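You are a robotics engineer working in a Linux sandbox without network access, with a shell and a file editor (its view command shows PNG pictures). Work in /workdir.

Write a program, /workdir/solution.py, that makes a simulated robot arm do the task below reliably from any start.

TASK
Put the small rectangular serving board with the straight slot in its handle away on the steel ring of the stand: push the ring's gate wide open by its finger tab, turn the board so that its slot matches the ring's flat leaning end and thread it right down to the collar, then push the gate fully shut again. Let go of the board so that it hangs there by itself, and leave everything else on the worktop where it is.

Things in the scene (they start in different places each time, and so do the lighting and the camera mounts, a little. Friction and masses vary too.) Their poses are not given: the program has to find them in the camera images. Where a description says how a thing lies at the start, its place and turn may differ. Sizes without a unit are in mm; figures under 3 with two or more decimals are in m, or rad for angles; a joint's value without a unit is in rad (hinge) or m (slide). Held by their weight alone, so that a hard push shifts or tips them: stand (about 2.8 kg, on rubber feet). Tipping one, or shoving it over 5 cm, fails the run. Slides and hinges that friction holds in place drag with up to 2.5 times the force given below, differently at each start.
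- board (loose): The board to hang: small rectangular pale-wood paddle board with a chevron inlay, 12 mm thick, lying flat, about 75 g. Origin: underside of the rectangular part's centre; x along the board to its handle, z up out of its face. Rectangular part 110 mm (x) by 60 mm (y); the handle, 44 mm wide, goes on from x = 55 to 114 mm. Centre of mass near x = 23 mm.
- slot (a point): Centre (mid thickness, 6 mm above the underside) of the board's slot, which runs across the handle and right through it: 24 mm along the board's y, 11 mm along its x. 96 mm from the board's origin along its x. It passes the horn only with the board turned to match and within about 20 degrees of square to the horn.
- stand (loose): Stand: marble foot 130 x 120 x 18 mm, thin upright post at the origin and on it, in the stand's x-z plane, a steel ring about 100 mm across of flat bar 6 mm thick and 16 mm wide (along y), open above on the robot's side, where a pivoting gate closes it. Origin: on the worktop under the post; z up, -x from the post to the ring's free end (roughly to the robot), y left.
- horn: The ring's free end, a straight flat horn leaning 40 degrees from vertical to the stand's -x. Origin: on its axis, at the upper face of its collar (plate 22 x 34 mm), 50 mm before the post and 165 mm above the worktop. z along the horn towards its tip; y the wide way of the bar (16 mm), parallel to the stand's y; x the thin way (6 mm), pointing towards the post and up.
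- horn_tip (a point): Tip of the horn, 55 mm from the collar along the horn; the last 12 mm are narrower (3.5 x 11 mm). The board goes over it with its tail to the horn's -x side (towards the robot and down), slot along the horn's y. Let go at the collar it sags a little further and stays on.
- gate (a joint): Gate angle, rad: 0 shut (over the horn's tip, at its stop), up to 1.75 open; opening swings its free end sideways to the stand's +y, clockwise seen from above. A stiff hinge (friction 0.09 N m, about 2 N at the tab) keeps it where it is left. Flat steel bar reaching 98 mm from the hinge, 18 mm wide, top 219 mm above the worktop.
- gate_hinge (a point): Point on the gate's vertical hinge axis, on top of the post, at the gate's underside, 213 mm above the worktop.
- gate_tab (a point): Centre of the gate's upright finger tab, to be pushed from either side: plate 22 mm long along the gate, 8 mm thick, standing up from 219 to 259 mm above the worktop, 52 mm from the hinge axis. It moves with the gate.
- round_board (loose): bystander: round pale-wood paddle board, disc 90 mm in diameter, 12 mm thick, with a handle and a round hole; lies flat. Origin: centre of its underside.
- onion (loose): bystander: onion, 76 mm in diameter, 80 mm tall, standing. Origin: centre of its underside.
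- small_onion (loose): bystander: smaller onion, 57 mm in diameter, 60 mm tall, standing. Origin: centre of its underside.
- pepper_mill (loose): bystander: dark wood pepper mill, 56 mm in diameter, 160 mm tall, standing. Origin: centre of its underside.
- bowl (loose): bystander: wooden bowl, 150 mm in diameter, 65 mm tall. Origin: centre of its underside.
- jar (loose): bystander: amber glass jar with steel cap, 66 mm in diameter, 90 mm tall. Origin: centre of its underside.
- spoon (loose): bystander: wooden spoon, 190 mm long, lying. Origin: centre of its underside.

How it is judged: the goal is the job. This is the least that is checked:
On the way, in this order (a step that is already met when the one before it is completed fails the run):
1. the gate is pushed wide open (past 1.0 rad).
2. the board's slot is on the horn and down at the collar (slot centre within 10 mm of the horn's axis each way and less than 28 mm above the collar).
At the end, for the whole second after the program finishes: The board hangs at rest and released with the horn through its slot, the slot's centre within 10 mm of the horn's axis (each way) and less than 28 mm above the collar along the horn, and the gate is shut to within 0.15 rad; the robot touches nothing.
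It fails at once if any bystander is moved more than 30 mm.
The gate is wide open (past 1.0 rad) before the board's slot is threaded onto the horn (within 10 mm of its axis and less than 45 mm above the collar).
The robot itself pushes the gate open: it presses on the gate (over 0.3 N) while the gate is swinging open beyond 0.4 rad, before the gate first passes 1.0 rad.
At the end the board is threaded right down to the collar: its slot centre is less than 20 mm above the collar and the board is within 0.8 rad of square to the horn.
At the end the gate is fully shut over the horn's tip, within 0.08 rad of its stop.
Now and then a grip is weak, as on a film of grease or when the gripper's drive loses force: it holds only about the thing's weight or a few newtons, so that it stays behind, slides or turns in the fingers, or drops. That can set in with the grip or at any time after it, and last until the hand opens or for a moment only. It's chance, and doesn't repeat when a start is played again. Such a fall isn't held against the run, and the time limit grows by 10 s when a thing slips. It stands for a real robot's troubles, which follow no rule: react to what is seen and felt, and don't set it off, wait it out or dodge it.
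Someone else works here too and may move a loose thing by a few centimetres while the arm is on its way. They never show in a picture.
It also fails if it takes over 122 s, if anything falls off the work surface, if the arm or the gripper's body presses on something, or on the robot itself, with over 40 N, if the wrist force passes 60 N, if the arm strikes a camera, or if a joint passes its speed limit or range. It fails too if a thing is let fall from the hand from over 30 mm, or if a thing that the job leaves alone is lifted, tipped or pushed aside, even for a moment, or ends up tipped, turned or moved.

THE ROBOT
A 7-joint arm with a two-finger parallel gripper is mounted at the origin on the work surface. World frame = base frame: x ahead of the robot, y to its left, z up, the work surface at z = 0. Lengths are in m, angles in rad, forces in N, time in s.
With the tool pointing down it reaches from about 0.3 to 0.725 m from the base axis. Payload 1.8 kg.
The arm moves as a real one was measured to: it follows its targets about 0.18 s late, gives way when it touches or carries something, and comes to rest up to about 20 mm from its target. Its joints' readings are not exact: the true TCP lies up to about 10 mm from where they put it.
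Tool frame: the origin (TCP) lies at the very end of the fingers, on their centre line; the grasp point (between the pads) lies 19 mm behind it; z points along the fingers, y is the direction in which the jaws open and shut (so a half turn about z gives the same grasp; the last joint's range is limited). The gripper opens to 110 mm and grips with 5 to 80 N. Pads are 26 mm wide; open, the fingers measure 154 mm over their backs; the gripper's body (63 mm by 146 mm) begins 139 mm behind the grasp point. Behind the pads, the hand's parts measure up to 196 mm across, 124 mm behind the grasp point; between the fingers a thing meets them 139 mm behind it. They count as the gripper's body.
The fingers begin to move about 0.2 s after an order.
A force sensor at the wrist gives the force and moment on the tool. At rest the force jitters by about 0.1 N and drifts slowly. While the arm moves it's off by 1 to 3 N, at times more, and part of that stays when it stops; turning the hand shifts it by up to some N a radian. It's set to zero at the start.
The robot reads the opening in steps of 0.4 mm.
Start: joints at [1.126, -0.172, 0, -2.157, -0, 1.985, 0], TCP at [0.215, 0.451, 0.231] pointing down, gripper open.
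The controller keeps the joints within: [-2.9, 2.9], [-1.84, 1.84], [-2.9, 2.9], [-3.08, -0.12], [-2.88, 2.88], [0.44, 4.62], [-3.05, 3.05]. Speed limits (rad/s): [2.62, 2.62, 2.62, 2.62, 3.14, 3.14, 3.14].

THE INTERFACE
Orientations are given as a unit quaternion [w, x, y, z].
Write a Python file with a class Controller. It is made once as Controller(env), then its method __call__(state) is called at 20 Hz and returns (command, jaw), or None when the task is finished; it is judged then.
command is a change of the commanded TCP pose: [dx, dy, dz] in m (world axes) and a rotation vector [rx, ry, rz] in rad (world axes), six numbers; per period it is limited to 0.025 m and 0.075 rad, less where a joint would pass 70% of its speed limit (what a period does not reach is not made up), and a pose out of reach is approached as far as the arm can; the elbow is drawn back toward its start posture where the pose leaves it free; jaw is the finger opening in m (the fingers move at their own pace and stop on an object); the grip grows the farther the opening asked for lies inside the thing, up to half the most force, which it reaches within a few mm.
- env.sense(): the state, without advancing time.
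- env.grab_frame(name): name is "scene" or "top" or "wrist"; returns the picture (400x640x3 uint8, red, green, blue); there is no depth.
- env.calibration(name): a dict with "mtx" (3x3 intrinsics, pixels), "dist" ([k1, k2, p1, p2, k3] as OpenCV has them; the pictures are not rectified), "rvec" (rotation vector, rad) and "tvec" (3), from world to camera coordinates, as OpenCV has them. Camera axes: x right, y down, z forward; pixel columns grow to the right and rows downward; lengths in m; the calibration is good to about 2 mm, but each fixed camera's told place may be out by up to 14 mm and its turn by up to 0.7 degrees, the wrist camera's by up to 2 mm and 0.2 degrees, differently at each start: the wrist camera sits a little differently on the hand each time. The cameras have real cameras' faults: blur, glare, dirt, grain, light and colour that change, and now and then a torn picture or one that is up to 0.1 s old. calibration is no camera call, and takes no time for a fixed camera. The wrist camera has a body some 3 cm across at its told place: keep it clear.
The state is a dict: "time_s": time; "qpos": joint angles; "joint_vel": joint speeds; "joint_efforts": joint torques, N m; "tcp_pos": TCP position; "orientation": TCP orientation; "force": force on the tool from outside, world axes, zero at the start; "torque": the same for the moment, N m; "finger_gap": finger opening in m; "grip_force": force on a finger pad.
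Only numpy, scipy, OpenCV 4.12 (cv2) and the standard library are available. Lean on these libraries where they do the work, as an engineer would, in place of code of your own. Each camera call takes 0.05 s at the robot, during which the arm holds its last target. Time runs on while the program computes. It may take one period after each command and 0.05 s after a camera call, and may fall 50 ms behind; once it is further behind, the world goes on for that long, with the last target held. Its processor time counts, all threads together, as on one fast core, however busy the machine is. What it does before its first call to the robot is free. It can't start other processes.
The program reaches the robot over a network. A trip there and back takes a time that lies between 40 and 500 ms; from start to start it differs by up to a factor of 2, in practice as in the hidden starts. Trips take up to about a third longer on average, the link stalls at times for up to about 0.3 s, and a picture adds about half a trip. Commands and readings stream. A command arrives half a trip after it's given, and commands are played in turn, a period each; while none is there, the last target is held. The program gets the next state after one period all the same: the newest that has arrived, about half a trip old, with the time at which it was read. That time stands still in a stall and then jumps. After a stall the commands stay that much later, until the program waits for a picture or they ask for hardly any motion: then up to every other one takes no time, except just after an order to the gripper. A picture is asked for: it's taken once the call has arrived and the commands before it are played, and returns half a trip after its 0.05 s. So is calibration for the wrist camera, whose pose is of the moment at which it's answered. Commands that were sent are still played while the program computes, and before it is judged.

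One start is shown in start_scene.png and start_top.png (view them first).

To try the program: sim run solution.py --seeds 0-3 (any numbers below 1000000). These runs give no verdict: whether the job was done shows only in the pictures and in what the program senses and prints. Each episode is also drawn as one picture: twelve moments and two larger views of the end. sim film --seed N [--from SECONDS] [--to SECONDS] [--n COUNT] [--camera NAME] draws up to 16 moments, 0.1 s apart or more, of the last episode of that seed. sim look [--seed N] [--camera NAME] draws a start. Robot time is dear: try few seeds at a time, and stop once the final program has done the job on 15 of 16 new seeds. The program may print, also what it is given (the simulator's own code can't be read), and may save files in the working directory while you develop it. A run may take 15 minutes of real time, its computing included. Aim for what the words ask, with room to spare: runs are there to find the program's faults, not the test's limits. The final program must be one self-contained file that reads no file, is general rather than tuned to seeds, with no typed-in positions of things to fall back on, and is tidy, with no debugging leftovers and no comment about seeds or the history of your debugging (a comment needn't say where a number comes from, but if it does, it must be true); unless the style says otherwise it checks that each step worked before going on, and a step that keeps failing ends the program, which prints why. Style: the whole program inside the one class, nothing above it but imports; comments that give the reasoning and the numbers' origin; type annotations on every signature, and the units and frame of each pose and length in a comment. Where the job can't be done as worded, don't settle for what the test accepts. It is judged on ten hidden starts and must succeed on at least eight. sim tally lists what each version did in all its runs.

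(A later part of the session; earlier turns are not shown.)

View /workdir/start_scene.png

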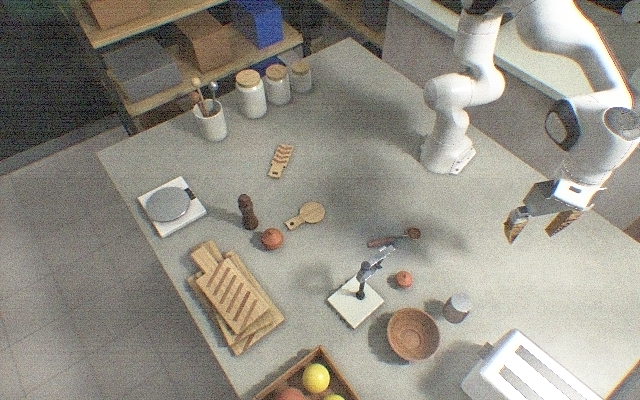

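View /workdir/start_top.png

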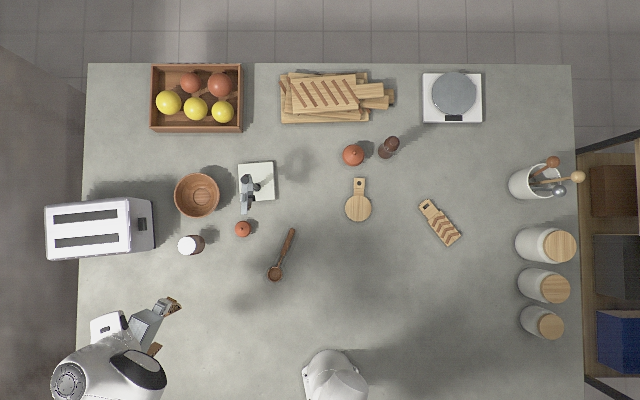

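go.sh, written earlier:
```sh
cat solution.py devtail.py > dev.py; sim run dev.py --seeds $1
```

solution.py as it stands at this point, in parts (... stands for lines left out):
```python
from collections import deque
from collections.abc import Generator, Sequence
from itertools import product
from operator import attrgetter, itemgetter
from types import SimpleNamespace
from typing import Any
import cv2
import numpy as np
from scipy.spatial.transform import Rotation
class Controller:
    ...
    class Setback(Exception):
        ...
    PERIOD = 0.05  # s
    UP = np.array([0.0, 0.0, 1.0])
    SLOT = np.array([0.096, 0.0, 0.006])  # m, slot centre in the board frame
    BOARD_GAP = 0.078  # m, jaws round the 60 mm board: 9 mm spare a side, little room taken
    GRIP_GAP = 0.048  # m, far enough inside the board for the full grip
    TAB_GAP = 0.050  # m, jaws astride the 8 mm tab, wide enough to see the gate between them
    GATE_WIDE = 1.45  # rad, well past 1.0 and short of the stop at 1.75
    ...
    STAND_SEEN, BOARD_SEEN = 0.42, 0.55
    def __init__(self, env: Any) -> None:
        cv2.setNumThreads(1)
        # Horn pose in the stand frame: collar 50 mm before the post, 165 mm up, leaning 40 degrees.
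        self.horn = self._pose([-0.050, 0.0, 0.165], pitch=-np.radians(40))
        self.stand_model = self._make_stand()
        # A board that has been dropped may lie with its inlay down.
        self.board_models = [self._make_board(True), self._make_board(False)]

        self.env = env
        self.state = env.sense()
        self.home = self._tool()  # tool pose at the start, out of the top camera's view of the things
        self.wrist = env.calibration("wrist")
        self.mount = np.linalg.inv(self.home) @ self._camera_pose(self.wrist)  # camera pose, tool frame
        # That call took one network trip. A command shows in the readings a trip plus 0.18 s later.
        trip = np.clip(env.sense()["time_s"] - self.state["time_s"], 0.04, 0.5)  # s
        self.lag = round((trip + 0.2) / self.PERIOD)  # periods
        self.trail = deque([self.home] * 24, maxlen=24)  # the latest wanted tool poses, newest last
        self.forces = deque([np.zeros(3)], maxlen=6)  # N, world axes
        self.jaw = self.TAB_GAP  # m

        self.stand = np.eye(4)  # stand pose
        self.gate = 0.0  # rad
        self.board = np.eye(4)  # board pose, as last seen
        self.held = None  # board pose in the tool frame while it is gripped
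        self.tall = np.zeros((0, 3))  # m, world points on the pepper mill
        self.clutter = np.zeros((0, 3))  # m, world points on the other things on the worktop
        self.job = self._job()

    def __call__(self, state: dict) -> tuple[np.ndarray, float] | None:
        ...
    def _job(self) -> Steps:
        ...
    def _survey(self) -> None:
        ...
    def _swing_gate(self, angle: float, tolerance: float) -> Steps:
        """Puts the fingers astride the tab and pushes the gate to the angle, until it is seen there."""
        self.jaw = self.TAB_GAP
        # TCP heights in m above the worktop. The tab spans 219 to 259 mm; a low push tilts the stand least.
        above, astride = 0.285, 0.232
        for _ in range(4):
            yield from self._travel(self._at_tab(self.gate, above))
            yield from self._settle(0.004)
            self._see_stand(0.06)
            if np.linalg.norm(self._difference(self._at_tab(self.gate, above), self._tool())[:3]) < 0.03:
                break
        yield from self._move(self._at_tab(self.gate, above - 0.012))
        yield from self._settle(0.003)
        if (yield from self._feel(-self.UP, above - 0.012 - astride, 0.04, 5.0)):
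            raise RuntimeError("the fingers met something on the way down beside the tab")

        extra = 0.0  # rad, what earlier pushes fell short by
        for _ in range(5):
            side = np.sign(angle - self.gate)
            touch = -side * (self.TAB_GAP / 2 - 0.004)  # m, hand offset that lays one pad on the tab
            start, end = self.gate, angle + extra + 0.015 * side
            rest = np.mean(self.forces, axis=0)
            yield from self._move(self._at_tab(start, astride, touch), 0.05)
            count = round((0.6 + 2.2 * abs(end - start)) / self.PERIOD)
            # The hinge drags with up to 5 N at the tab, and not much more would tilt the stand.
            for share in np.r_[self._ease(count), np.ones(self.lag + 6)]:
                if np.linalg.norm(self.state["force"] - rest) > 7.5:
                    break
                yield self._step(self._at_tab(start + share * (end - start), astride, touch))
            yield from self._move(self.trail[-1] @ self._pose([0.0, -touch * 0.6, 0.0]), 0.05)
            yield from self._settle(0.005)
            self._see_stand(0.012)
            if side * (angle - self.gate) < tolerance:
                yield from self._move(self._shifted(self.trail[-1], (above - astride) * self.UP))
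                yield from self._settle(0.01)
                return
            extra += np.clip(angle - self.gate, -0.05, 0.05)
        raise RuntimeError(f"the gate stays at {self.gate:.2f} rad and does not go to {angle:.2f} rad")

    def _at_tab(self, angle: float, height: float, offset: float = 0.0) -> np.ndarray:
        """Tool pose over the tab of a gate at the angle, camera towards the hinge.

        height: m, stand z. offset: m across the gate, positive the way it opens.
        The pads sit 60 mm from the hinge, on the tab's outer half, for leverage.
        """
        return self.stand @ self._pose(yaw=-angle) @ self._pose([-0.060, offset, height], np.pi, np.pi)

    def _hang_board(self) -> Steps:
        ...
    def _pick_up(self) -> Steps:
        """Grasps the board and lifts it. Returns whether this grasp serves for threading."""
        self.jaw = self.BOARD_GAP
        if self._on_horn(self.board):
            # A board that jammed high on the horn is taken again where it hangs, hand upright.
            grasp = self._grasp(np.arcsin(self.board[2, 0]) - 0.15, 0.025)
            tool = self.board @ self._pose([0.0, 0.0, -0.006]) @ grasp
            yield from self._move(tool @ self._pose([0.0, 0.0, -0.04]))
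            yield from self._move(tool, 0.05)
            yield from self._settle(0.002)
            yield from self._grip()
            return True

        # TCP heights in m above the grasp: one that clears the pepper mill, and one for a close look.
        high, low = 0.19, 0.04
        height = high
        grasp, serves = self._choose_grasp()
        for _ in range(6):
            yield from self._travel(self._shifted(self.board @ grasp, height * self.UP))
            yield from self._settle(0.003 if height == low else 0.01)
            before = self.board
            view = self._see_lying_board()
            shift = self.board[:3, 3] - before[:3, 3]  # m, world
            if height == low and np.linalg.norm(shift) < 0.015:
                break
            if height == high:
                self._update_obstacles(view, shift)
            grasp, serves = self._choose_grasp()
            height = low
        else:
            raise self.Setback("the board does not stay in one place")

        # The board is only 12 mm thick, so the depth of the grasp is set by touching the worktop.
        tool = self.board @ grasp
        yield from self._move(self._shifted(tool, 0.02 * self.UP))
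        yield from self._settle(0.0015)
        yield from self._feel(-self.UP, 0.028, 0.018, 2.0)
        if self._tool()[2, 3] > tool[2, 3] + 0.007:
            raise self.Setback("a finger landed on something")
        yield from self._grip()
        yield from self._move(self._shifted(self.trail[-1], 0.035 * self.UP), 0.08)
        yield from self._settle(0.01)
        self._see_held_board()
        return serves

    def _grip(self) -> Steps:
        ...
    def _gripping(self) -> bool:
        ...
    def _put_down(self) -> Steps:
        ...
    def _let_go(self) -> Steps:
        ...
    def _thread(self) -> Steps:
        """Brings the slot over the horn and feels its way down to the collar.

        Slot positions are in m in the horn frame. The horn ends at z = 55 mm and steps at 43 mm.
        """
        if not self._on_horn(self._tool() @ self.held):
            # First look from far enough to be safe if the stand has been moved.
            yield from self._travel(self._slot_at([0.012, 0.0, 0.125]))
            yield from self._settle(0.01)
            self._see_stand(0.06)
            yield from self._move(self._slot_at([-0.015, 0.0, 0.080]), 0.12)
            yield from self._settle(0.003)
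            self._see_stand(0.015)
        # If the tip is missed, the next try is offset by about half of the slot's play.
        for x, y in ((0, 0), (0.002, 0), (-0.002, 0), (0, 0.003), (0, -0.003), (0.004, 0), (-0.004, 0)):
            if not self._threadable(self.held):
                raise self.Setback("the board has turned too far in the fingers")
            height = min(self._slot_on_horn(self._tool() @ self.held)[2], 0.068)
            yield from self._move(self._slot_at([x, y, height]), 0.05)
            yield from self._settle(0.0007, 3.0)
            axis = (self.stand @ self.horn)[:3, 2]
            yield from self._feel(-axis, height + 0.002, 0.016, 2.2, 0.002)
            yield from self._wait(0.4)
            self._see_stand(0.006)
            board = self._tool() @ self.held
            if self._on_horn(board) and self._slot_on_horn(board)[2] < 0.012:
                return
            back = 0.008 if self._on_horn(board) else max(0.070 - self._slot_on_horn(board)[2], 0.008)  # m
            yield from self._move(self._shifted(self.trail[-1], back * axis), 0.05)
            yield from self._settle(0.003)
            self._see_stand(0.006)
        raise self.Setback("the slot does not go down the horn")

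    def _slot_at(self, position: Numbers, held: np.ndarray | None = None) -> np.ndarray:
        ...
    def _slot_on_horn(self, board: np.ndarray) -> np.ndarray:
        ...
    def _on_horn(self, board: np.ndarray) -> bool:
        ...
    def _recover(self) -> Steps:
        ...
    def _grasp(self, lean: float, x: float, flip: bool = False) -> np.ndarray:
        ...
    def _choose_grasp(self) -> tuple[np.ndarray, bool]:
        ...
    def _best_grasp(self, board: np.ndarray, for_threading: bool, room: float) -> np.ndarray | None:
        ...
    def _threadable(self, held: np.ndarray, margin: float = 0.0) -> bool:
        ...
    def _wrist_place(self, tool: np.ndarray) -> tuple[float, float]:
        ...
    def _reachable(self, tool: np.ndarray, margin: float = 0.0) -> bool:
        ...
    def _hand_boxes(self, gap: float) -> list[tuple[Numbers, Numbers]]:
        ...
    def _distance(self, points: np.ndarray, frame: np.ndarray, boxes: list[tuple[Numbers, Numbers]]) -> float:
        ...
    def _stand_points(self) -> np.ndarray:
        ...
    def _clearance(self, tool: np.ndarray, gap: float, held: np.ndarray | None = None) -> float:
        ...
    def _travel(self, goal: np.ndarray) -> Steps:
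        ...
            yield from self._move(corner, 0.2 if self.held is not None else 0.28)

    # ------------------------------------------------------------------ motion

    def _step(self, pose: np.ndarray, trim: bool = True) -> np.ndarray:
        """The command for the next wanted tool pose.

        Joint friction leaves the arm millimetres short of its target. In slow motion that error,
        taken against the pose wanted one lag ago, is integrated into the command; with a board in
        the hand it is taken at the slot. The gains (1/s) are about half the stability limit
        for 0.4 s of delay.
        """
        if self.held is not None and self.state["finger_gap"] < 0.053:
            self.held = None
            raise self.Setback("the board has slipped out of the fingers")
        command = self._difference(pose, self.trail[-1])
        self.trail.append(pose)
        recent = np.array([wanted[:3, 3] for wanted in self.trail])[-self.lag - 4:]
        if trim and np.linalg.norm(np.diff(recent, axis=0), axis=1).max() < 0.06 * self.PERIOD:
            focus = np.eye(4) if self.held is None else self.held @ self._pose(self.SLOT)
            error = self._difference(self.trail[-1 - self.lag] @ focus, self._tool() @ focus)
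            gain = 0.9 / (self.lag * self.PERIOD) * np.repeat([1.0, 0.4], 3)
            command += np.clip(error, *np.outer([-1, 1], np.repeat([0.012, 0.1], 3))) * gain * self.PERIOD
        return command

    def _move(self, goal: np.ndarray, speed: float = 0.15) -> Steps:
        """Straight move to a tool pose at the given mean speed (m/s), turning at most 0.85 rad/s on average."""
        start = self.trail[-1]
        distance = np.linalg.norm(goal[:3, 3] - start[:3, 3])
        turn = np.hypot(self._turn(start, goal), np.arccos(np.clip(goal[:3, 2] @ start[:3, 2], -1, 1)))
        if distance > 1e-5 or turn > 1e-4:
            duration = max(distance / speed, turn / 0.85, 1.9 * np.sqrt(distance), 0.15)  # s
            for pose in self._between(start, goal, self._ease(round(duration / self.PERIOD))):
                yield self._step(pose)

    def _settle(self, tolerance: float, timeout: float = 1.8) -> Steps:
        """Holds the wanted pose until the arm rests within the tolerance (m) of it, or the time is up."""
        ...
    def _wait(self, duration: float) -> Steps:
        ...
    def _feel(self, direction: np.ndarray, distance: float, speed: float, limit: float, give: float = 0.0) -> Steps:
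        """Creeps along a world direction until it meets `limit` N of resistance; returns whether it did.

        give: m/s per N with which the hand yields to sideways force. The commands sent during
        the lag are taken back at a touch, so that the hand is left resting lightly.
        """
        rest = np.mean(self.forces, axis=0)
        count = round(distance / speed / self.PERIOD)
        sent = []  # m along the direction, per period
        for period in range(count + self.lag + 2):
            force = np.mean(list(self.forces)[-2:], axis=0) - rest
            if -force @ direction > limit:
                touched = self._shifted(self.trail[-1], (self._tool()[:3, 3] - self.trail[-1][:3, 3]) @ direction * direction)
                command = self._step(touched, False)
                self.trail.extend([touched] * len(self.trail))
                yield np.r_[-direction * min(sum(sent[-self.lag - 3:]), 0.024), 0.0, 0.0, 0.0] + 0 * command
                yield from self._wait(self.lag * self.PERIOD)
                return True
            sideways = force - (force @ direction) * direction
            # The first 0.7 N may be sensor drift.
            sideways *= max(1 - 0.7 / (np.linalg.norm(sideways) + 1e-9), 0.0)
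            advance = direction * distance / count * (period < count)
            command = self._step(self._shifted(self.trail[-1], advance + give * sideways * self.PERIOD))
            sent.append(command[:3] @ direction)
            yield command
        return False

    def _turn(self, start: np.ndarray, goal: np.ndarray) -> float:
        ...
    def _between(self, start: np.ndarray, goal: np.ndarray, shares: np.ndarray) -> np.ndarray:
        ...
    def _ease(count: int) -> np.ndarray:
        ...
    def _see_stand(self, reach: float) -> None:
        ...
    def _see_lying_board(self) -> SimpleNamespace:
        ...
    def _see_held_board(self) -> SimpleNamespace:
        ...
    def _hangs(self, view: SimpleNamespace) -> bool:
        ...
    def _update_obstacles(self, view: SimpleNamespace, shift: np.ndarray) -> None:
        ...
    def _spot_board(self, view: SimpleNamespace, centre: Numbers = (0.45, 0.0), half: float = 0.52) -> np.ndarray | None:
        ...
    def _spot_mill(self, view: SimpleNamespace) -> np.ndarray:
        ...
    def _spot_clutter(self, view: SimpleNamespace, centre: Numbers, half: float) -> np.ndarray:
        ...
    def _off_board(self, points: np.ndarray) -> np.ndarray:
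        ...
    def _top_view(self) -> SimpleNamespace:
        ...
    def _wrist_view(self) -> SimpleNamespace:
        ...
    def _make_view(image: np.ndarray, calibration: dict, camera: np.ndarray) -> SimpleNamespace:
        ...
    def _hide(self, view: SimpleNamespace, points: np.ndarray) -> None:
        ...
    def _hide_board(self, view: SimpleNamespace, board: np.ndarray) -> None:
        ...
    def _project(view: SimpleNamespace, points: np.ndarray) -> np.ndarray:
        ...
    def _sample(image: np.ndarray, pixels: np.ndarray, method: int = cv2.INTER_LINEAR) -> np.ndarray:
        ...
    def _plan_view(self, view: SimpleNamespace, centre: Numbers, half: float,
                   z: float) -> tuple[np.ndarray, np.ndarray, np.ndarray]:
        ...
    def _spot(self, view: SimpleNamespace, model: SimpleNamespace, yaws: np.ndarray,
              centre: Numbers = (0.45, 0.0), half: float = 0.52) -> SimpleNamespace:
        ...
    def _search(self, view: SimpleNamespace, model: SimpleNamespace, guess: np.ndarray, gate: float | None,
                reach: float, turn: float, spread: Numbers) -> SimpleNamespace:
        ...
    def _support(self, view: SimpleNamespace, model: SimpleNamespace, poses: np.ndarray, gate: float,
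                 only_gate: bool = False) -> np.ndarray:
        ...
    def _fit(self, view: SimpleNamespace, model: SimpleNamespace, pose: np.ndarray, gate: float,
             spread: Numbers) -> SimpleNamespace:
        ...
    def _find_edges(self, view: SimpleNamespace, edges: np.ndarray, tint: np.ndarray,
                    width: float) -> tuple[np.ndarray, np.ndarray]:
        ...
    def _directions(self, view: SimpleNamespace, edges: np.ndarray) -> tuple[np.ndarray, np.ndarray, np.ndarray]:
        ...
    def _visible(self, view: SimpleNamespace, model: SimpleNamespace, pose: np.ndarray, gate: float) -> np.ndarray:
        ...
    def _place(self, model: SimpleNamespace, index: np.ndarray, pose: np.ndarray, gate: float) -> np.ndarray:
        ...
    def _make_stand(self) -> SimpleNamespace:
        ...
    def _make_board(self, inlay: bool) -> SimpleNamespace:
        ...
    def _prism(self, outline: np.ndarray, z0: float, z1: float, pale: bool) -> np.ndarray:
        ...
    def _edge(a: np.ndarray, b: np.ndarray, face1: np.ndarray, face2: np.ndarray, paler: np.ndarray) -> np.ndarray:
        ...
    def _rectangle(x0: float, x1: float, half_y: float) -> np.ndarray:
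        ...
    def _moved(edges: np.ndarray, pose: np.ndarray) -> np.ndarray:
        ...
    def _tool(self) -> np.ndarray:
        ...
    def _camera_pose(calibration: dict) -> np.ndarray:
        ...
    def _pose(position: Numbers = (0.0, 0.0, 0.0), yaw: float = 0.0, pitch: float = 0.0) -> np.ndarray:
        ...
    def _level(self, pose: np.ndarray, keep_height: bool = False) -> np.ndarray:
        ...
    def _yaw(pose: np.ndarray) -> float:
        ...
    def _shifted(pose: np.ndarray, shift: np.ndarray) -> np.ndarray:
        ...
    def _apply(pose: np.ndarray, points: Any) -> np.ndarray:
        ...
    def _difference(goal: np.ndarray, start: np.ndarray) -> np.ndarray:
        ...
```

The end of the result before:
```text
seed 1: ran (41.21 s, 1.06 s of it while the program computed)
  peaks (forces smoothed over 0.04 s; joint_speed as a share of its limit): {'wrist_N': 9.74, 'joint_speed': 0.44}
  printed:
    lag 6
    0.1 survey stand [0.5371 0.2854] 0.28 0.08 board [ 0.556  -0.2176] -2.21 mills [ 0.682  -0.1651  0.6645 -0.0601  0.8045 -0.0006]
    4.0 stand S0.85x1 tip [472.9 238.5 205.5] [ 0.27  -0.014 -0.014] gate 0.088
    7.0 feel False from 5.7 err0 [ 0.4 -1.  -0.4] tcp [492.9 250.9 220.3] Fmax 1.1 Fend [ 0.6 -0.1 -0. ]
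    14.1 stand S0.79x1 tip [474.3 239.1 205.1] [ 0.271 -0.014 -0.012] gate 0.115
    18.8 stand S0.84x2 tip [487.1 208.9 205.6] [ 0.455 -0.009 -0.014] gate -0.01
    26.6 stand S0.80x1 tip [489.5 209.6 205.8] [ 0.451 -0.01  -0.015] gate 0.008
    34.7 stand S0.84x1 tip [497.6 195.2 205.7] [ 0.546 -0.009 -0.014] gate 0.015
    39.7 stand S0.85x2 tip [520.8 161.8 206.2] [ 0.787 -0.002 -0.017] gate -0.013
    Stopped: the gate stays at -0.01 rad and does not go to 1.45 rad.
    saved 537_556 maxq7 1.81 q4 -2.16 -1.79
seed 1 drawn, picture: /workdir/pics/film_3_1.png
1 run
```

```bash
cd /workdir; cat > lg.py <<'E'
import pickle,sys,numpy as np
np.set_printoptions(precision=1,suppress=True,linewidth=220)
log,rec,_,_=pickle.load(open(f'd/r_{sys.argv[1]}.pkl','rb'))
a,b=map(float,sys.argv[2:4]); k=int(sys.argv[4]) if len(sys.argv)>4 else 2
cmd=log[0][0]['tcp_pos'].copy()
for i,(st,ref,c,j) in enumerate(log):
    if c is not None: cmd=cmd+c[:3]
    if a<=st['time_s']<=b and i%k==0: print(f"{st['time_s']:.2f}",'ref',ref[:3,3]*1000,'cmd-ref',(cmd-ref[:3,3])*1000,'tcp-ref',(st['tcp_pos']-ref[:3,3])*1000,'F',st['force'],round(st['finger_gap']*1000,1),round(st['grip_force'],1))
E
python3 lg.py 537_556 4 10.5
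```

```text
4.20 ref [481.4 269.4 281.8] cmd-ref [0.  2.2 0.4] tcp-ref [-3.3  1.4  0.8] F [-0.3  0.4 -0.1] 50.0 0.0
4.30 ref [488.5 259.9 276.5] cmd-ref [0.  2.2 0.4] tcp-ref [-10.4  10.9   6.1] F [-0.5  0.5 -0.1] 50.0 0.0
4.40 ref [494.2 252.2 272.3] cmd-ref [0.  2.2 0.4] tcp-ref [-16.   18.5  10.3] F [-0.4  0.3 -0.1] 50.0 0.0
4.50 ref [495.  251.1 271.7] cmd-ref [0.  2.2 0.4] tcp-ref [-16.8  19.5  10.9] F [-0.3  0.8  0.2] 50.0 0.0
4.60 ref [495.  251.1 271.7] cmd-ref [0.  2.2 0.4] tcp-ref [-15.6  17.6  10.7] F [-0.5  0.7  0.7] 50.0 0.0
4.70 ref [495.  251.1 271.7] cmd-ref [0.  2.2 0.4] tcp-ref [-11.6  12.9   8.6] F [-0.3  0.1  0. ] 50.0 0.0
4.80 ref [495.  251.1 271.7] cmd-ref [0.  2.2 0.4] tcp-ref [-6.7  6.2  4.6] F [0.4 0.1 0.2] 50.0 0.0
4.90 ref [495.  251.1 271.7] cmd-ref [ 1.3  1.6 -0.2] tcp-ref [-3.8  1.   1.2] F [-0.  -0.4 -0.1] 50.0 0.0
4.99 ref [495.  251.1 271.7] cmd-ref [ 2.2  1.7 -0.2] tcp-ref [-2.9 -0.6 -0.2] F [-0.1 -0.7 -0.2] 50.0 0.0
5.10 ref [495.  251.1 271.7] cmd-ref [ 3.2  1.7 -0.1] tcp-ref [-3.2  0.1 -0.3] F [-0.   0.5 -0.1] 50.0 0.0
5.20 ref [495.  251.1 271.7] cmd-ref [ 4.2  1.5 -0. ] tcp-ref [-3.6  1.3 -0.2] F [-0.2  0.6  0.1] 50.0 0.0
5.30 ref [495.  251.1 271.7] cmd-ref [5.2 0.9 0. ] tcp-ref [-3.3  1.9 -0.1] F [-0.2  0.3  0.2] 50.0 0.0
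5.40 ref [495.  251.1 271.7] cmd-ref [ 6.1  0.3 -0. ] tcp-ref [-2.6  1.9  0.1] F [-0.2  0.   0.2] 50.0 0.0
5.50 ref [495.  251.1 271.7] cmd-ref [ 6.1  0.3 -0. ] tcp-ref [-1.7  1.6  0.2] F [-0.3 -0.1  0.1] 50.0 0.0
5.60 ref [495.  251.1 271.7] cmd-ref [ 6.1  0.3 -0. ] tcp-ref [-0.8  1.2  0.3] F [-0.6  0.4  0. ] 50.0 0.0
5.70 ref [495.  251.1 267.6] cmd-ref [ 6.1  0.1 -0.1] tcp-ref [0.1 0.8 4.5] F [-0.4  0.1  0. ] 50.0 0.0
5.80 ref [495.  251.1 263.5] cmd-ref [ 5.9 -0.  -0.2] tcp-ref [0.8 0.2 8.5] F [-0.2 -0.   0.2] 50.0 0.0
5.90 ref [495.  251.1 259.4] cmd-ref [ 5.6 -0.  -0.3] tcp-ref [ 1.2 -0.1 12.6] F [-0.4  0.1  0.1] 50.0 0.0
6.00 ref [495.  251.1 255.3] cmd-ref [ 5.2  0.  -1.3] tcp-ref [ 1.5 -0.1 16.4] F [-1.  -0.2  0.5] 50.0 0.0
6.10 ref [495.  251.1 251.2] cmd-ref [ 4.6 -0.  -3.1] tcp-ref [ 2.   0.2 18.9] F [-0.4  0.4  0.6] 50.0 0.0
6.20 ref [495.  251.1 247.1] cmd-ref [ 4.  -0.1 -5.2] tcp-ref [ 2.1  0.3 19.4] F [-0.7  0.7  0.5] 50.0 0.0
6.30 ref [495.  251.1 243. ] cmd-ref [ 3.4 -0.2 -7.2] tcp-ref [ 2.   0.4 18.8] F [-0.2  0.3 -0.1] 50.0 0.0
6.40 ref [495.  251.1 238.9] cmd-ref [ 2.8 -0.4 -8.9] tcp-ref [ 1.7  0.6 17.6] F [-0.4  0.5  0.6] 50.0 0.0
6.50 ref [495.  251.1 234.8] cmd-ref [  2.4  -0.6 -10.1] tcp-ref [ 1.3  0.7 15.9] F [ 0.2 -0.2  0. ] 50.0 0.0
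6.60 ref [495.  251.1 230.7] cmd-ref [  2.1  -0.8 -10.7] tcp-ref [ 0.7  0.7 13.9] F [ 0.   0.3 -0.2] 50.0 0.0
6.70 ref [495.  251.1 230.7] cmd-ref [  2.1  -1.  -10.7] tcp-ref [0.1 0.7 7.6] F [-0.9 -0.6  0.3] 50.0 0.0
6.80 ref [495.  251.1 230.7] cmd-ref [  2.2  -1.2 -10.1] tcp-ref [-0.6  0.5  1.6] F [-0.2  0.5 -0.7] 50.0 0.0
6.90 ref [495.  251.1 230.7] cmd-ref [ 2.5 -1.3 -9. ] tcp-ref [-1.2  0.3 -4. ] F [-0.1  0.1 -0.4] 50.0 0.0
7.00 ref [495.  251.1 230.7] cmd-ref [ 3.  -1.3 -6.7] tcp-ref [-1.8 -0.  -8.8] F [ 0.   0.1 -0.3] 50.0 0.0
7.10 ref [495.5 248.6 230.7] cmd-ref [ 3.7 -1.2 -3.5] tcp-ref [ -2.9   2.1 -11.3] F [-0.4 -0.1 -0.4] 50.0 0.0
7.20 ref [496.8 242.4 230.8] cmd-ref [ 4.  -1.1 -1.7] tcp-ref [ -4.2   8.1 -11.7] F [-0.6 -0.2  0.3] 50.0 0.0
7.30 ref [498.3 235.3 230.9] cmd-ref [ 4.  -1.1 -1.7] tcp-ref [ -5.5  15.1 -11.8] F [-0.5 -0.1 -0.2] 50.0 0.0
7.40 ref [499.3 230.7 230.9] cmd-ref [ 4.  -1.1 -1.7] tcp-ref [ -6.3  19.4 -11.7] F [-0.4 -0.   0. ] 50.0 0.0
7.49 ref [499.5 230.1 230.9] cmd-ref [ 4.  -1.1 -1.7] tcp-ref [ -5.3  19.2 -11.1] F [-0.6  0.7  0.2] 50.0 0.0
7.60 ref [499.3 230.3 230.9] cmd-ref [ 4.  -1.1 -1.7] tcp-ref [-2.5 15.5 -9.7] F [-0.1  0.9 -0.1] 50.0 0.0
7.70 ref [499.  230.9 230.9] cmd-ref [ 4.  -1.1 -1.7] tcp-ref [ 0.8  9.4 -8.6] F [-0.  -0.   0.3] 50.0 0.0
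7.80 ref [498.5 231.8 230.9] cmd-ref [ 3.3 -2.9  0.6] tcp-ref [ 4.1  3.  -7.6] F [-0.3 -0.4  0.8] 50.0 0.0
7.90 ref [497.9 232.9 230.9] cmd-ref [ 1.9 -3.5  2.8] tcp-ref [ 6.3 -1.4 -7. ] F [ 0.  -0.5  0. ] 50.0 0.0
8.00 ref [497.2 234.3 230.9] cmd-ref [ 0.3 -3.6  4.9] tcp-ref [ 7.  -2.8 -6.9] F [-0.1  0.2  0.4] 50.0 0.0
8.09 ref [496.5 236.  230.8] cmd-ref [-1.3 -3.7  7. ] tcp-ref [ 7.6 -4.1 -6.8] F [-0.2  0.2  0.3] 50.0 0.0
8.20 ref [495.7 238.  230.8] cmd-ref [-3.2 -3.5  8.9] tcp-ref [ 8.6 -6.  -6. ] F [ 0.1  0.6 -0.3] 50.0 0.0
8.30 ref [494.8 240.2 230.8] cmd-ref [-5.2 -3.1 10.3] tcp-ref [ 9.5 -7.6 -4.3] F [-0.3 -0.   0.3] 50.0 0.0
8.40 ref [494.  242.7 230.7] cmd-ref [-7.4 -2.6 11.1] tcp-ref [10.  -8.3 -2. ] F [0.2 0.1 0.1] 50.0 0.0
8.50 ref [493.2 245.4 230.7] cmd-ref [-9.6 -2.2 11.2] tcp-ref [ 9.5 -8.5  0.5] F [0.2 0.1 0. ] 50.0 0.0
8.60 ref [492.5 248.4 230.6] cmd-ref [-11.4  -2.   10.6] tcp-ref [ 7.8 -8.9  2.7] F [-0.5  0.9 -0.2] 50.0 0.0
8.70 ref [491.9 251.6 230.6] cmd-ref [-12.5  -1.9   9.4] tcp-ref [ 5.4 -9.2  4.6] F [-0.3  0.  -0.2] 50.0 0.0
8.80 ref [491.5 254.9 230.6] cmd-ref [-13.   -1.9   7.7] tcp-ref [ 2.7 -9.4  5.9] F [-0.3 -0.1 -0. ] 50.0 0.0
8.90 ref [491.2 258.4 230.5] cmd-ref [-12.8  -2.    5.8] tcp-ref [-0.  -9.7  6.6] F [-0.6 -0.2 -0.1] 50.0 0.0
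9.00 ref [491.1 262.1 230.5] cmd-ref [-11.9  -2.1   3.9] tcp-ref [ -2.6 -10.2   6.5] F [-0.3 -0.1 -0.1] 50.0 0.0
9.09 ref [491.3 265.8 230.4] cmd-ref [-10.5  -2.1   2. ] tcp-ref [ -5.  -11.1   6.2] F [-0.4  0.  -0.3] 50.0 0.0
9.20 ref [491.6 269.5 230.4] cmd-ref [-8.5 -1.9  0.3] tcp-ref [ -7.6 -11.8   5.6] F [0.  0.5 0.4] 50.0 0.0
9.30 ref [492.2 273.2 230.4] cmd-ref [-5.9 -1.4 -1.2] tcp-ref [ -9.9 -13.1   5.1] F [-0.1  0.7  0.2] 50.0 0.0
9.40 ref [493.  276.9 230.4] cmd-ref [-2.9 -0.4 -2.5] tcp-ref [-12.1 -14.7   3.9] F [-0.7  0.5 -0.3] 50.0 0.0
9.50 ref [494.  280.5 230.3] cmd-ref [ 0.5  1.1 -3.1] tcp-ref [-14.6 -16.6   1.5] F [-0.5  0.3  0. ] 50.0 0.0
9.60 ref [495.2 283.9 230.3] cmd-ref [ 4.1  3.3 -2.9] tcp-ref [-16.3 -18.2  -1.3] F [-0.7  0.5  0.2] 50.0 0.0
9.71 ref [496.6 287.2 230.3] cmd-ref [ 7.7  5.7 -2. ] tcp-ref [-16.  -18.4  -3.6] F [-0.6  0.5  0.3] 50.0 0.0
9.80 ref [498.1 290.3 230.3] cmd-ref [11.   8.2 -0.6] tcp-ref [-14.2 -18.1  -4.9] F [-0.8 -0.3  0.8] 50.0 0.0
9.90 ref [499.6 293.3 230.3] cmd-ref [13.3 10.4  1.1] tcp-ref [-10.9 -16.4  -5.8] F [-0.8  0.1 -0.1] 50.0 0.0
10.00 ref [501.3 295.9 230.3] cmd-ref [14.2 12.1  3. ] tcp-ref [ -6.7 -13.9  -6.2] F [ 0.1  0.6 -0.2] 50.0 0.0
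10.10 ref [502.9 298.4 230.3] cmd-ref [13.8 13.1  4.8] tcp-ref [ -2.5 -10.6  -5.9] F [ 0.1  0.4 -0.2] 50.0 0.0
10.20 ref [504.6 300.6 230.3] cmd-ref [12.3 13.2  6.4] tcp-ref [ 0.9 -7.1 -5. ] F [-0.1  0.5  0.3] 50.0 0.0
10.30 ref [506.2 302.5 230.3] cmd-ref [ 9.9 12.5  7.5] tcp-ref [ 3.7 -3.6 -3.6] F [ 0.6  0.1 -0.2] 50.0 0.0
10.40 ref [507.6 304.2 230.3] cmd-ref [ 6.9 11.1  8.3] tcp-ref [ 5.5 -0.4 -1.9] F [ 0.1  0.5 -0.2] 50.0 0.0
10.50 ref [509.  305.7 230.4] cmd-ref [3.7 9.  8.4] tcp-ref [ 6.3  2.3 -0.2] F [ 0.2  0.7 -0.1] 50.0 0.0
```

```bash
cd /workdir; cat > id.py <<'E'
import pickle,numpy as np
from scipy.optimize import nnls
np.set_printoptions(precision=2,suppress=True,linewidth=220)
log,_=pickle.load(open('d/p1.pkl','rb'))
t=np.array([l[0]['time_s'] for l in log]); y=np.diff([l[0]['tcp_pos'] for l in log],axis=0); u=np.diff([l[1] for l in log],axis=0)
ok=[i for i in range(20,len(y)) if np.all(abs(np.diff(t[i-1:i+3])-.05)<.01)]
A=np.vstack([u[i-19:i+1][::-1].T for i in ok]); b=np.concatenate([y[i] for i in ok]); h=np.linalg.lstsq(A.T@A+1e-7*np.eye(20),A.T@b)[0]; print(h,h.sum(),h@np.arange(20))
E
python3 id.py; python3 lg.py 537_556 14 18.8 3
```

```text
[ 0.14 -0.15 -0.03  0.13 -0.14  0.08  0.02  0.25  0.14  0.24  0.3   0.01  0.17 -0.17  0.1   0.1  -0.33  0.29 -0.1  -0.05] 0.9979393071271032 7.799006931458492
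14.34 ref [501.4 302.2 230.2] cmd-ref [4.1 4.5 0.1] tcp-ref [0.8 5.5 0.6] F [-0.5  0.9 -0.1] 50.0 0.0
14.50 ref [501.3 296.7 230.3] cmd-ref [ 3.7  3.3 -0.1] tcp-ref [ 0.9 11.   0.5] F [-0.5  0.9 -0.4] 50.0 0.0
14.65 ref [501.1 288.8 230.3] cmd-ref [ 3.4  1.3 -0.3] tcp-ref [ 0.9 18.8  0.2] F [-0.3  0.3  0.3] 50.0 0.0
14.80 ref [501.  279.1 230.3] cmd-ref [ 3.4  1.3 -0.3] tcp-ref [ 0.7 27.6 -1.3] F [-0.4  0.8  0.1] 50.0 0.0
14.95 ref [500.8 268.5 230.4] cmd-ref [ 3.4  1.3 -0.3] tcp-ref [ 2.2 33.2 -3.7] F [-0.7  0.5 -0.4] 50.0 0.0
15.10 ref [500.6 257.9 230.4] cmd-ref [ 3.4  1.3 -0.3] tcp-ref [ 4.6 33.2 -5.3] F [-0.8 -0.5  0.4] 50.0 0.0
15.25 ref [500.4 248.3 230.4] cmd-ref [ 3.4  1.3 -0.3] tcp-ref [ 3.6 33.9 -5.4] F [-4.5  2.9  0.7] 50.0 2.5
15.40 ref [500.2 240.3 230.5] cmd-ref [ 3.4  1.3 -0.3] tcp-ref [-1.9 39.  -4.5] F [-4.9  5.6  0.9] 50.0 3.5
15.55 ref [500.1 234.8 230.5] cmd-ref [ 3.4  1.3 -0.3] tcp-ref [-6.6 40.3 -3.4] F [-8.7  5.3  2.1] 50.0 4.4
15.70 ref [500.1 232.2 230.5] cmd-ref [ 4.7 -0.5  0.4] tcp-ref [-8.7 31.9 -4.8] F [-6.6  0.5  1.6] 50.0 3.3
15.85 ref [500.2 230.9 230.5] cmd-ref [ 8.5 -5.9  2.9] tcp-ref [-8.4 22.  -5.7] F [-7.7  2.9  1.3] 50.0 3.7
16.00 ref [501.8 220.8 230.6] cmd-ref [ 8.5 -5.9  2.9] tcp-ref [-10.4  24.9  -6.6] F [-6.9  0.4  0.6] 50.0 2.9
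16.15 ref [502.  219.7 230.6] cmd-ref [ 8.5 -5.9  2.9] tcp-ref [-8.5 18.5 -6.6] F [-1.1  0.4 -0.8] 50.0 0.1
16.30 ref [502.  219.7 230.6] cmd-ref [ 8.5 -5.9  2.9] tcp-ref [ 0.2  8.5 -4.5] F [-0.   0.8  0. ] 50.0 0.0
16.44 ref [502.  219.7 230.6] cmd-ref [ 7.8 -5.8  3.3] tcp-ref [ 4.8 -0.7 -2.8] F [ 0.  -0.3  0.2] 50.0 0.0
16.60 ref [502.  219.7 230.6] cmd-ref [ 5.2 -4.4  4.3] tcp-ref [ 6.  -3.2 -2. ] F [-0.4  0.6  0.1] 50.0 0.0
16.75 ref [502.  219.7 230.6] cmd-ref [ 2.5 -3.   5.2] tcp-ref [ 6.  -3.2 -2. ] F [-0.4  0.1  0.4] 50.0 0.0
16.90 ref [502.  219.7 230.6] cmd-ref [-0.2 -1.5  6. ] tcp-ref [ 6.1 -3.2 -1.6] F [-0.   0.1 -0.1] 50.0 0.0
17.05 ref [502.  219.7 230.6] cmd-ref [-2.9 -0.3  6.3] tcp-ref [ 5.9 -2.2 -0.1] F [0.  0.1 0.3] 50.0 0.0
17.19 ref [502.  219.7 230.6] cmd-ref [-5.2  0.1  5.8] tcp-ref [ 4.4 -0.4  1.5] F [-0.   0.8 -0.4] 50.0 0.0
17.35 ref [502.  219.7 230.6] cmd-ref [-6.3 -0.2  4.8] tcp-ref [1.5 1.1 2.5] F [ 0.1  0.1 -0.7] 50.0 0.0
17.50 ref [502.  219.7 230.6] cmd-ref [-6.  -1.   3.6] tcp-ref [-1.6  1.9  2.9] F [ 0.1  0.2 -0.2] 50.0 0.0
17.65 ref [502.  219.7 230.6] cmd-ref [-4.4 -1.9  2.3] tcp-ref [-4.5  1.9  2.6] F [-0.5  0.  -0.2] 50.0 0.0
17.80 ref [502.  219.7 230.6] cmd-ref [-2.  -2.6  1.5] tcp-ref [-5.8  1.4  1.6] F [-0.5  0.6  0.3] 50.0 0.0
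17.95 ref [502.  219.7 230.6] cmd-ref [-1.1 -2.8  1.3] tcp-ref [-5.8  0.7  0.3] F [-0.3  0.4 -0. ] 50.0 0.0
18.10 ref [502.4 219.2 230.6] cmd-ref [-0.5 -2.8  1.3] tcp-ref [-5.6  0.8 -0.6] F [ 0.1  0.2 -0. ] 50.0 0.0
```

```bash
cd /workdir; cat > ed.py <<'E'
class Ed:
    def __init__(s,f='solution.py'): s.f=f; s.s=open(f).read()
    def rep(s,a,b):
        assert s.s.count(a)==1,(s.s.count(a),a); s.s=s.s.replace(a,b)
    def span(s,a,b,new):
        assert s.s.count(a)==1,(s.s.count(a),a); i=s.s.index(a); j=s.s.index(b,i); s.s=s.s[:i]+new+s.s[j:]
    def save(s): open(s.f,'w').write(s.s)
E
python3 - <<'E'
from ed import Ed
e=Ed()
e.span('        self.wrist = env.calibration("wrist")','        self.forces =','''        times = []  # s
        for _ in range(4):
            self.wrist = env.calibration("wrist")
            times.append(env.sense()["time_s"])
        self.mount = np.linalg.inv(self.home) @ self._camera_pose(self.wrist)  # camera pose, tool frame
        # Each such call takes one network trip. A command shows in the readings a trip plus 0.2 s later.
        trip = np.clip(np.median(np.diff(times)), 0.04, 0.5)  # s
        self.lag = round((trip + 0.2) / self.PERIOD)  # periods
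        self.trail = deque([self.home] * 24, maxlen=24)  # the latest wanted tool poses, newest last
        self.trims = deque([np.zeros(6)], maxlen=self.lag)  # corrections that the readings do not show yet
''')
e.span("        extra = 0.0  # rad","    def _at_tab",'''        # The first push ends 0.06 rad early. The arm yields a few mm to the hinge's drag, so the rest
        # is measured with the pad still on the tab and pushed without trimming: that way the stop is
        # met with hardly more force than the drag, while some 8 N would turn the whole stand.
        side = np.sign(angle - self.gate)
        touch = side * (self.TAB_GAP / 2 - 0.004)  # m, hand offset that lays one pad on the tab
        yield from self._move(self._at_tab(self.gate, astride, touch * 0.9), 0.05)
        sweep = angle - 0.06 * side - self.gate  # rad
        for push in range(6):
            start, hinge = self.trail[-1], self._level(self.stand @ self._pose([0.0, 0.0, 0.213]))
            for share in self._ease(round((0.6 + 2.0 * abs(sweep)) / self.PERIOD)):
                # The grip force reading is half of what presses on a single pad.
                if 2 * self.state["grip_force"] > 7.0:
                    break
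                yield self._step(hinge @ self._pose(yaw=-share * sweep) @ np.linalg.inv(hinge) @ start, push == 0)
            yield from self._wait(0.4)
            self._see_stand(0.012)
            if side * (angle - self.gate) < tolerance:
                yield from self._move(self._at_tab(self.gate, astride), 0.06)
                yield from self._move(self._at_tab(self.gate, above))
                return
            sweep = angle - self.gate + 0.02 * side
        raise RuntimeError(f"the gate stays at {self.gate:.2f} rad and does not go to {angle:.2f} rad")

''')
e.span('''        Joint friction leaves the arm''','    def _move(','''        Joint friction leaves the arm millimetres short of its target. In slow motion that error,
        taken against the pose wanted one lag ago, is integrated into the command; with a board in
        the hand it is taken at the slot. Corrections still on their way are discounted (a Smith
        predictor), and error along the path is ignored since it is mostly error of the lag.
        """
        if self.held is not None and self.state["finger_gap"] < 0.053:
            self.held = None
            raise self.Setback("the board has slipped out of the fingers")
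        command = self._difference(pose, self.trail[-1])
        self.trail.append(pose)
        correction = np.zeros(6)
        focus = np.eye(4) if self.held is None else self.held @ self._pose(self.SLOT)
        late = [self.trail[-1 - self.lag + k] @ focus for k in (-3, 0, 3)]
        velocity = self._difference(late[2], late[0]).reshape(2, 3) / (6 * self.PERIOD)  # m/s and rad/s
        if trim and np.linalg.norm(velocity[0]) < 0.09:
            error = self._difference(late[1], self._tool() @ focus)
            error[:3] += (late[0] + late[2] - 2 * late[1])[:3, 3] / 4  # the arm rounds off corners
            error = (error - 0.7 * np.sum(self.trims, axis=0)).reshape(2, 3)
            along = velocity / np.hypot(np.linalg.norm(velocity, axis=1), [0.002, 0.01])[:, None]
            error -= along * np.sum(along * error, axis=1, keepdims=True)
            correction = np.r_[0.3 * np.clip(error[0], -0.01, 0.01), 0.06 * np.clip(error[1], -0.1, 0.1)]
        self.trims.append(correction)
        return command + correction

''')
e.span("        sent = []  # m along","            sideways = force -",'''        for period in range(count + self.lag + 2):
            force = np.mean(list(self.forces)[-2:], axis=0) - rest
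            if -force @ direction > limit:
                yield self._step(self.trail[-self.lag - 3], False)
                yield from self._wait(self.lag * self.PERIOD)
                return True
''')
e.rep('''            command = self._step(self._shifted(self.trail[-1], advance + give * sideways * self.PERIOD))
            sent.append(command[:3] @ direction)
            yield command
''','''            yield self._step(self._shifted(self.trail[-1], advance + give * sideways * self.PERIOD), period < count)
''')
e.rep("self._feel(-self.UP, 0.028, 0.018, 2.0)","self._feel(-self.UP, 0.038, 0.018, 2.0)")
e.rep("height + 0.002, 0.016","height + 0.010, 0.016")
e.save()
E
sh go.sh 1
```

```text
seed 1: stopped at 132.01 s: out of time (132.01 s, 5.62 s of it while the program computed)
  peaks (forces smoothed over 0.04 s; joint_speed as a share of its limit): {'wrist_N': 8.29, 'joint_speed': 0.38}
  printed:
    lag 8
    0.7 survey stand [0.5371 0.2855] 0.28 0.08 board [ 0.556  -0.2176] -2.21 mills [ 0.682  -0.1651  0.6645 -0.0601  0.8045 -0.0006]
    5.6 stand S0.86x1 tip [472.9 238.4 205.3] [ 0.269 -0.014 -0.014] gate 0.088
    8.4 feel False from 6.9 err0 [ 1.3 -5.  -0.6] tcp [492.3 251.4 229.7] Fmax 1.4 Fend [-0.6 -1.1 -0.2]
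    12.7 stand S0.82x1 tip [474.  238.7 205.5] [ 0.272 -0.016 -0.014] gate 1.22
    14.6 stand S0.67x1 tip [474.2 238.1 204.4] [ 0.271 -0.018 -0.014] gate 0.508
    17.7 stand S0.67x1 tip [481.5 253.2 204.1] [ 0.143 -0.015 -0.013] gate 0.051
    18.5 stand S0.80x1 tip [481.5 253.4 204.4] [ 0.141 -0.014 -0.011] gate 1.717
    19.9 grasp True x 0.018 lean 0.35 flip False clear 0.097 tips 0.047 [ 0.49 -1.61]
    23.6 lying B0.83x1 [ 565.8 -250.5   -3.5] [-2.21  0.    0.  ]
    23.6 grasp True x 0.018 lean 0.35 flip False clear 0.117 tips 0.045 [ 0.52 -1.57]
    27.1 lying B0.73x1 [ 565.2 -247.5   -2.6] [-2.206  0.     0.   ]
    31.1 feel True from 29.1 err0 [ 1.1 -0.8 -0. ] tcp [ 556.  -262.9    2.6] Fmax 4.6 Fend [-1.   0.5  1.4]
    Setback at 33 s: the board has slipped out of the fingers.
    35.1 hangs False B0.00x9 P0.00x9 [-175.1 -574.1  -64. ] [-2.215 -0.469 -0.558]
    39.0 grasp True x 0.018 lean 0.35 flip False clear 0.118 tips 0.055 [ 0.53 -1.57]
    42.9 lying B0.79x1 [ 572.6 -257.6   -2.6] [-2.211  0.     0.   ]
    42.9 grasp True x 0.018 lean 0.35 flip False clear 0.118 tips 0.051 [ 0.53 -1.57]
    46.4 lying B0.73x1 [ 573.  -254.    -2.6] [-2.21  0.    0.  ]
    51.1 feel True from 48.6 err0 [-0.8  0.1  0.8] tcp [ 562.3 -268.2    0.2] Fmax 4.5 Fend [-0.8  0.6  4. ]
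    53.5 picked True B0.63x1 gap 0.0555 grip 40.0 [ 71.4  -1.1 -30.2] [-0.005  0.366 -3.128]
    58.4 stand B0.51x28 P0.30x28 tip [481.5 253.4 204.4] [ 0.141 -0.014 -0.011] gate 1.717 slot [-152.1 -582.9  -53.3] inhand [ 71.4  -1.1 -30.2] [-0.005  0.366 -3.128]
    Setback at 58 s: the board is not seen in the fingers.
    64.2 feel True from 62.0 err0 [-0.5 -1.9 -1.3] tcp [294.8 351.2   1.6] Fmax 7.1 Fend [-0.3 -0.5  4.6]
    66.2 put down [ 0.2849  0.3355 -0.    ] 1.0534468866919868
    66.2 grasp True x 0.018 lean 0.35 flip False clear 0.138 tips 0.053 [0.49 0.14]
    68.0 lying B0.81x1 [288.1 334.1  -1.6] [1.046 0.    0.   ]
    68.0 grasp True x 0.018 lean 0.35 flip False clear 0.134 tips 0.073 [0.49 0.14]
    70.8 lying B0.73x1 [286.2 335.8  -0.1] [1.051 0.    0.   ]
    74.8 feel True from 72.6 err0 [ 0.5 -0.2 -0.3] tcp [294.5 352.3   0.6] Fmax 4.4 Fend [-0.8 -0.3  4.4]
    77.2 picked True B0.69x1 gap 0.0558 grip 40.0 [ 70.7  -1.1 -31.3] [-0.004  0.36   3.129]
    81.3 stand B0.49x28 P0.26x28 tip [481.5 253.4 204.4] [ 0.141 -0.014 -0.011] gate 1.717 slot [-202.3  187.9    9.5] inhand [ 70.7  -1.1 -31.3] [-0.004  0.36   3.129]
    Setback at 81 s: the board is not seen in the fingers.
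    87.2 feel True from 85.2 err0 [ 1.8 -1.1 -1.2] tcp [295.3 351.5   1.1] Fmax 6.7 Fend [-1.5 -1.8  3.7]
    90.2 put down [ 0.2852  0.3356 -0.    ] 1.0471140183998695
    90.2 grasp True x 0.018 lean 0.35 flip False clear 0.137 tips 0.076 [0.49 0.14]
    92.0 lying B0.82x1 [288.3 333.9  -1.5] [1.041 0.    0.   ]
    92.0 grasp True x 0.018 lean 0.35 flip False clear 0.133 tips 0.07 [0.49 0.14]
    94.8 lying B0.72x1 [286.1 335.3  -0.4] [1.047 0.    0.   ]
    98.7 feel True from 96.5 err0 [ 0.4  0.5 -0.8] tcp [295.1 352.3   0.8] Fmax 4.1 Fend [-0.2 -1.   3.7]
    101.1 picked True B0.69x1 gap 0.0558 grip 40.0 [ 70.2  -1.  -30.7] [-0.002  0.359  3.128]
    104.8 stand B0.47x28 P0.27x28 tip [481.5 253.4 204.4] [ 0.141 -0.014 -0.011] gate 1.717 slot [-203.1  186.1    9.3] inhand [ 70.2  -1.  -30.7] [-0.002  0.359  3.128]
    Setback at 105 s: the board is not seen in the fingers.
    110.7 feel True from 108.7 err0 [ 0.4 -1.1 -3.3] tcp [297.  350.4   1.1] Fmax 7.0 Fend [-0.1  0.1  4.2]
    112.7 put down [ 0.2867  0.3338 -0.    ] 1.0564015111537004
    112.7 grasp True x 0.018 lean 0.35 flip False clear 0.135 tips 0.072 [0.49 0.15]
    114.4 lying B0.81x1 [289.8 332.3  -1.6] [1.05 0.   0.  ]
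    114.4 grasp True x 0.018 lean 0.35 flip False clear 0.132 tips 0.071 [0.49 0.15]
    117.3 lying B0.72x1 [287.7 333.9  -0.3] [1.055 0.    0.   ]
    saved 537_556 maxq7 2.76 q4 -2.69 -1.42
    121.4 feel True from 119.3 err0 [ 0.3 -0.2  0.1] tcp [296.1 350.3   0.9] Fmax 4.6 Fend [ 0.2 -0.8  4.3]
    123.8 picked True B0.68x1 gap 0.0558 grip 40.0 [ 70.8  -0.9 -31.1] [-0.002  0.361  3.132]
    127.3 stand B0.48x28 P0.30x28 tip [481.5 253.4 204.4] [ 0.141 -0.014 -0.011] gate 1.717 slot [-200.8  185.7    8.9] inhand [ 70.8  -0.9 -31.1] [-0.002  0.361  3.132]
    Setback at 127 s: the board is not seen in the fingers.
seed 1 drawn, picture: /workdir/pics/film_4_1.png
1 run
```

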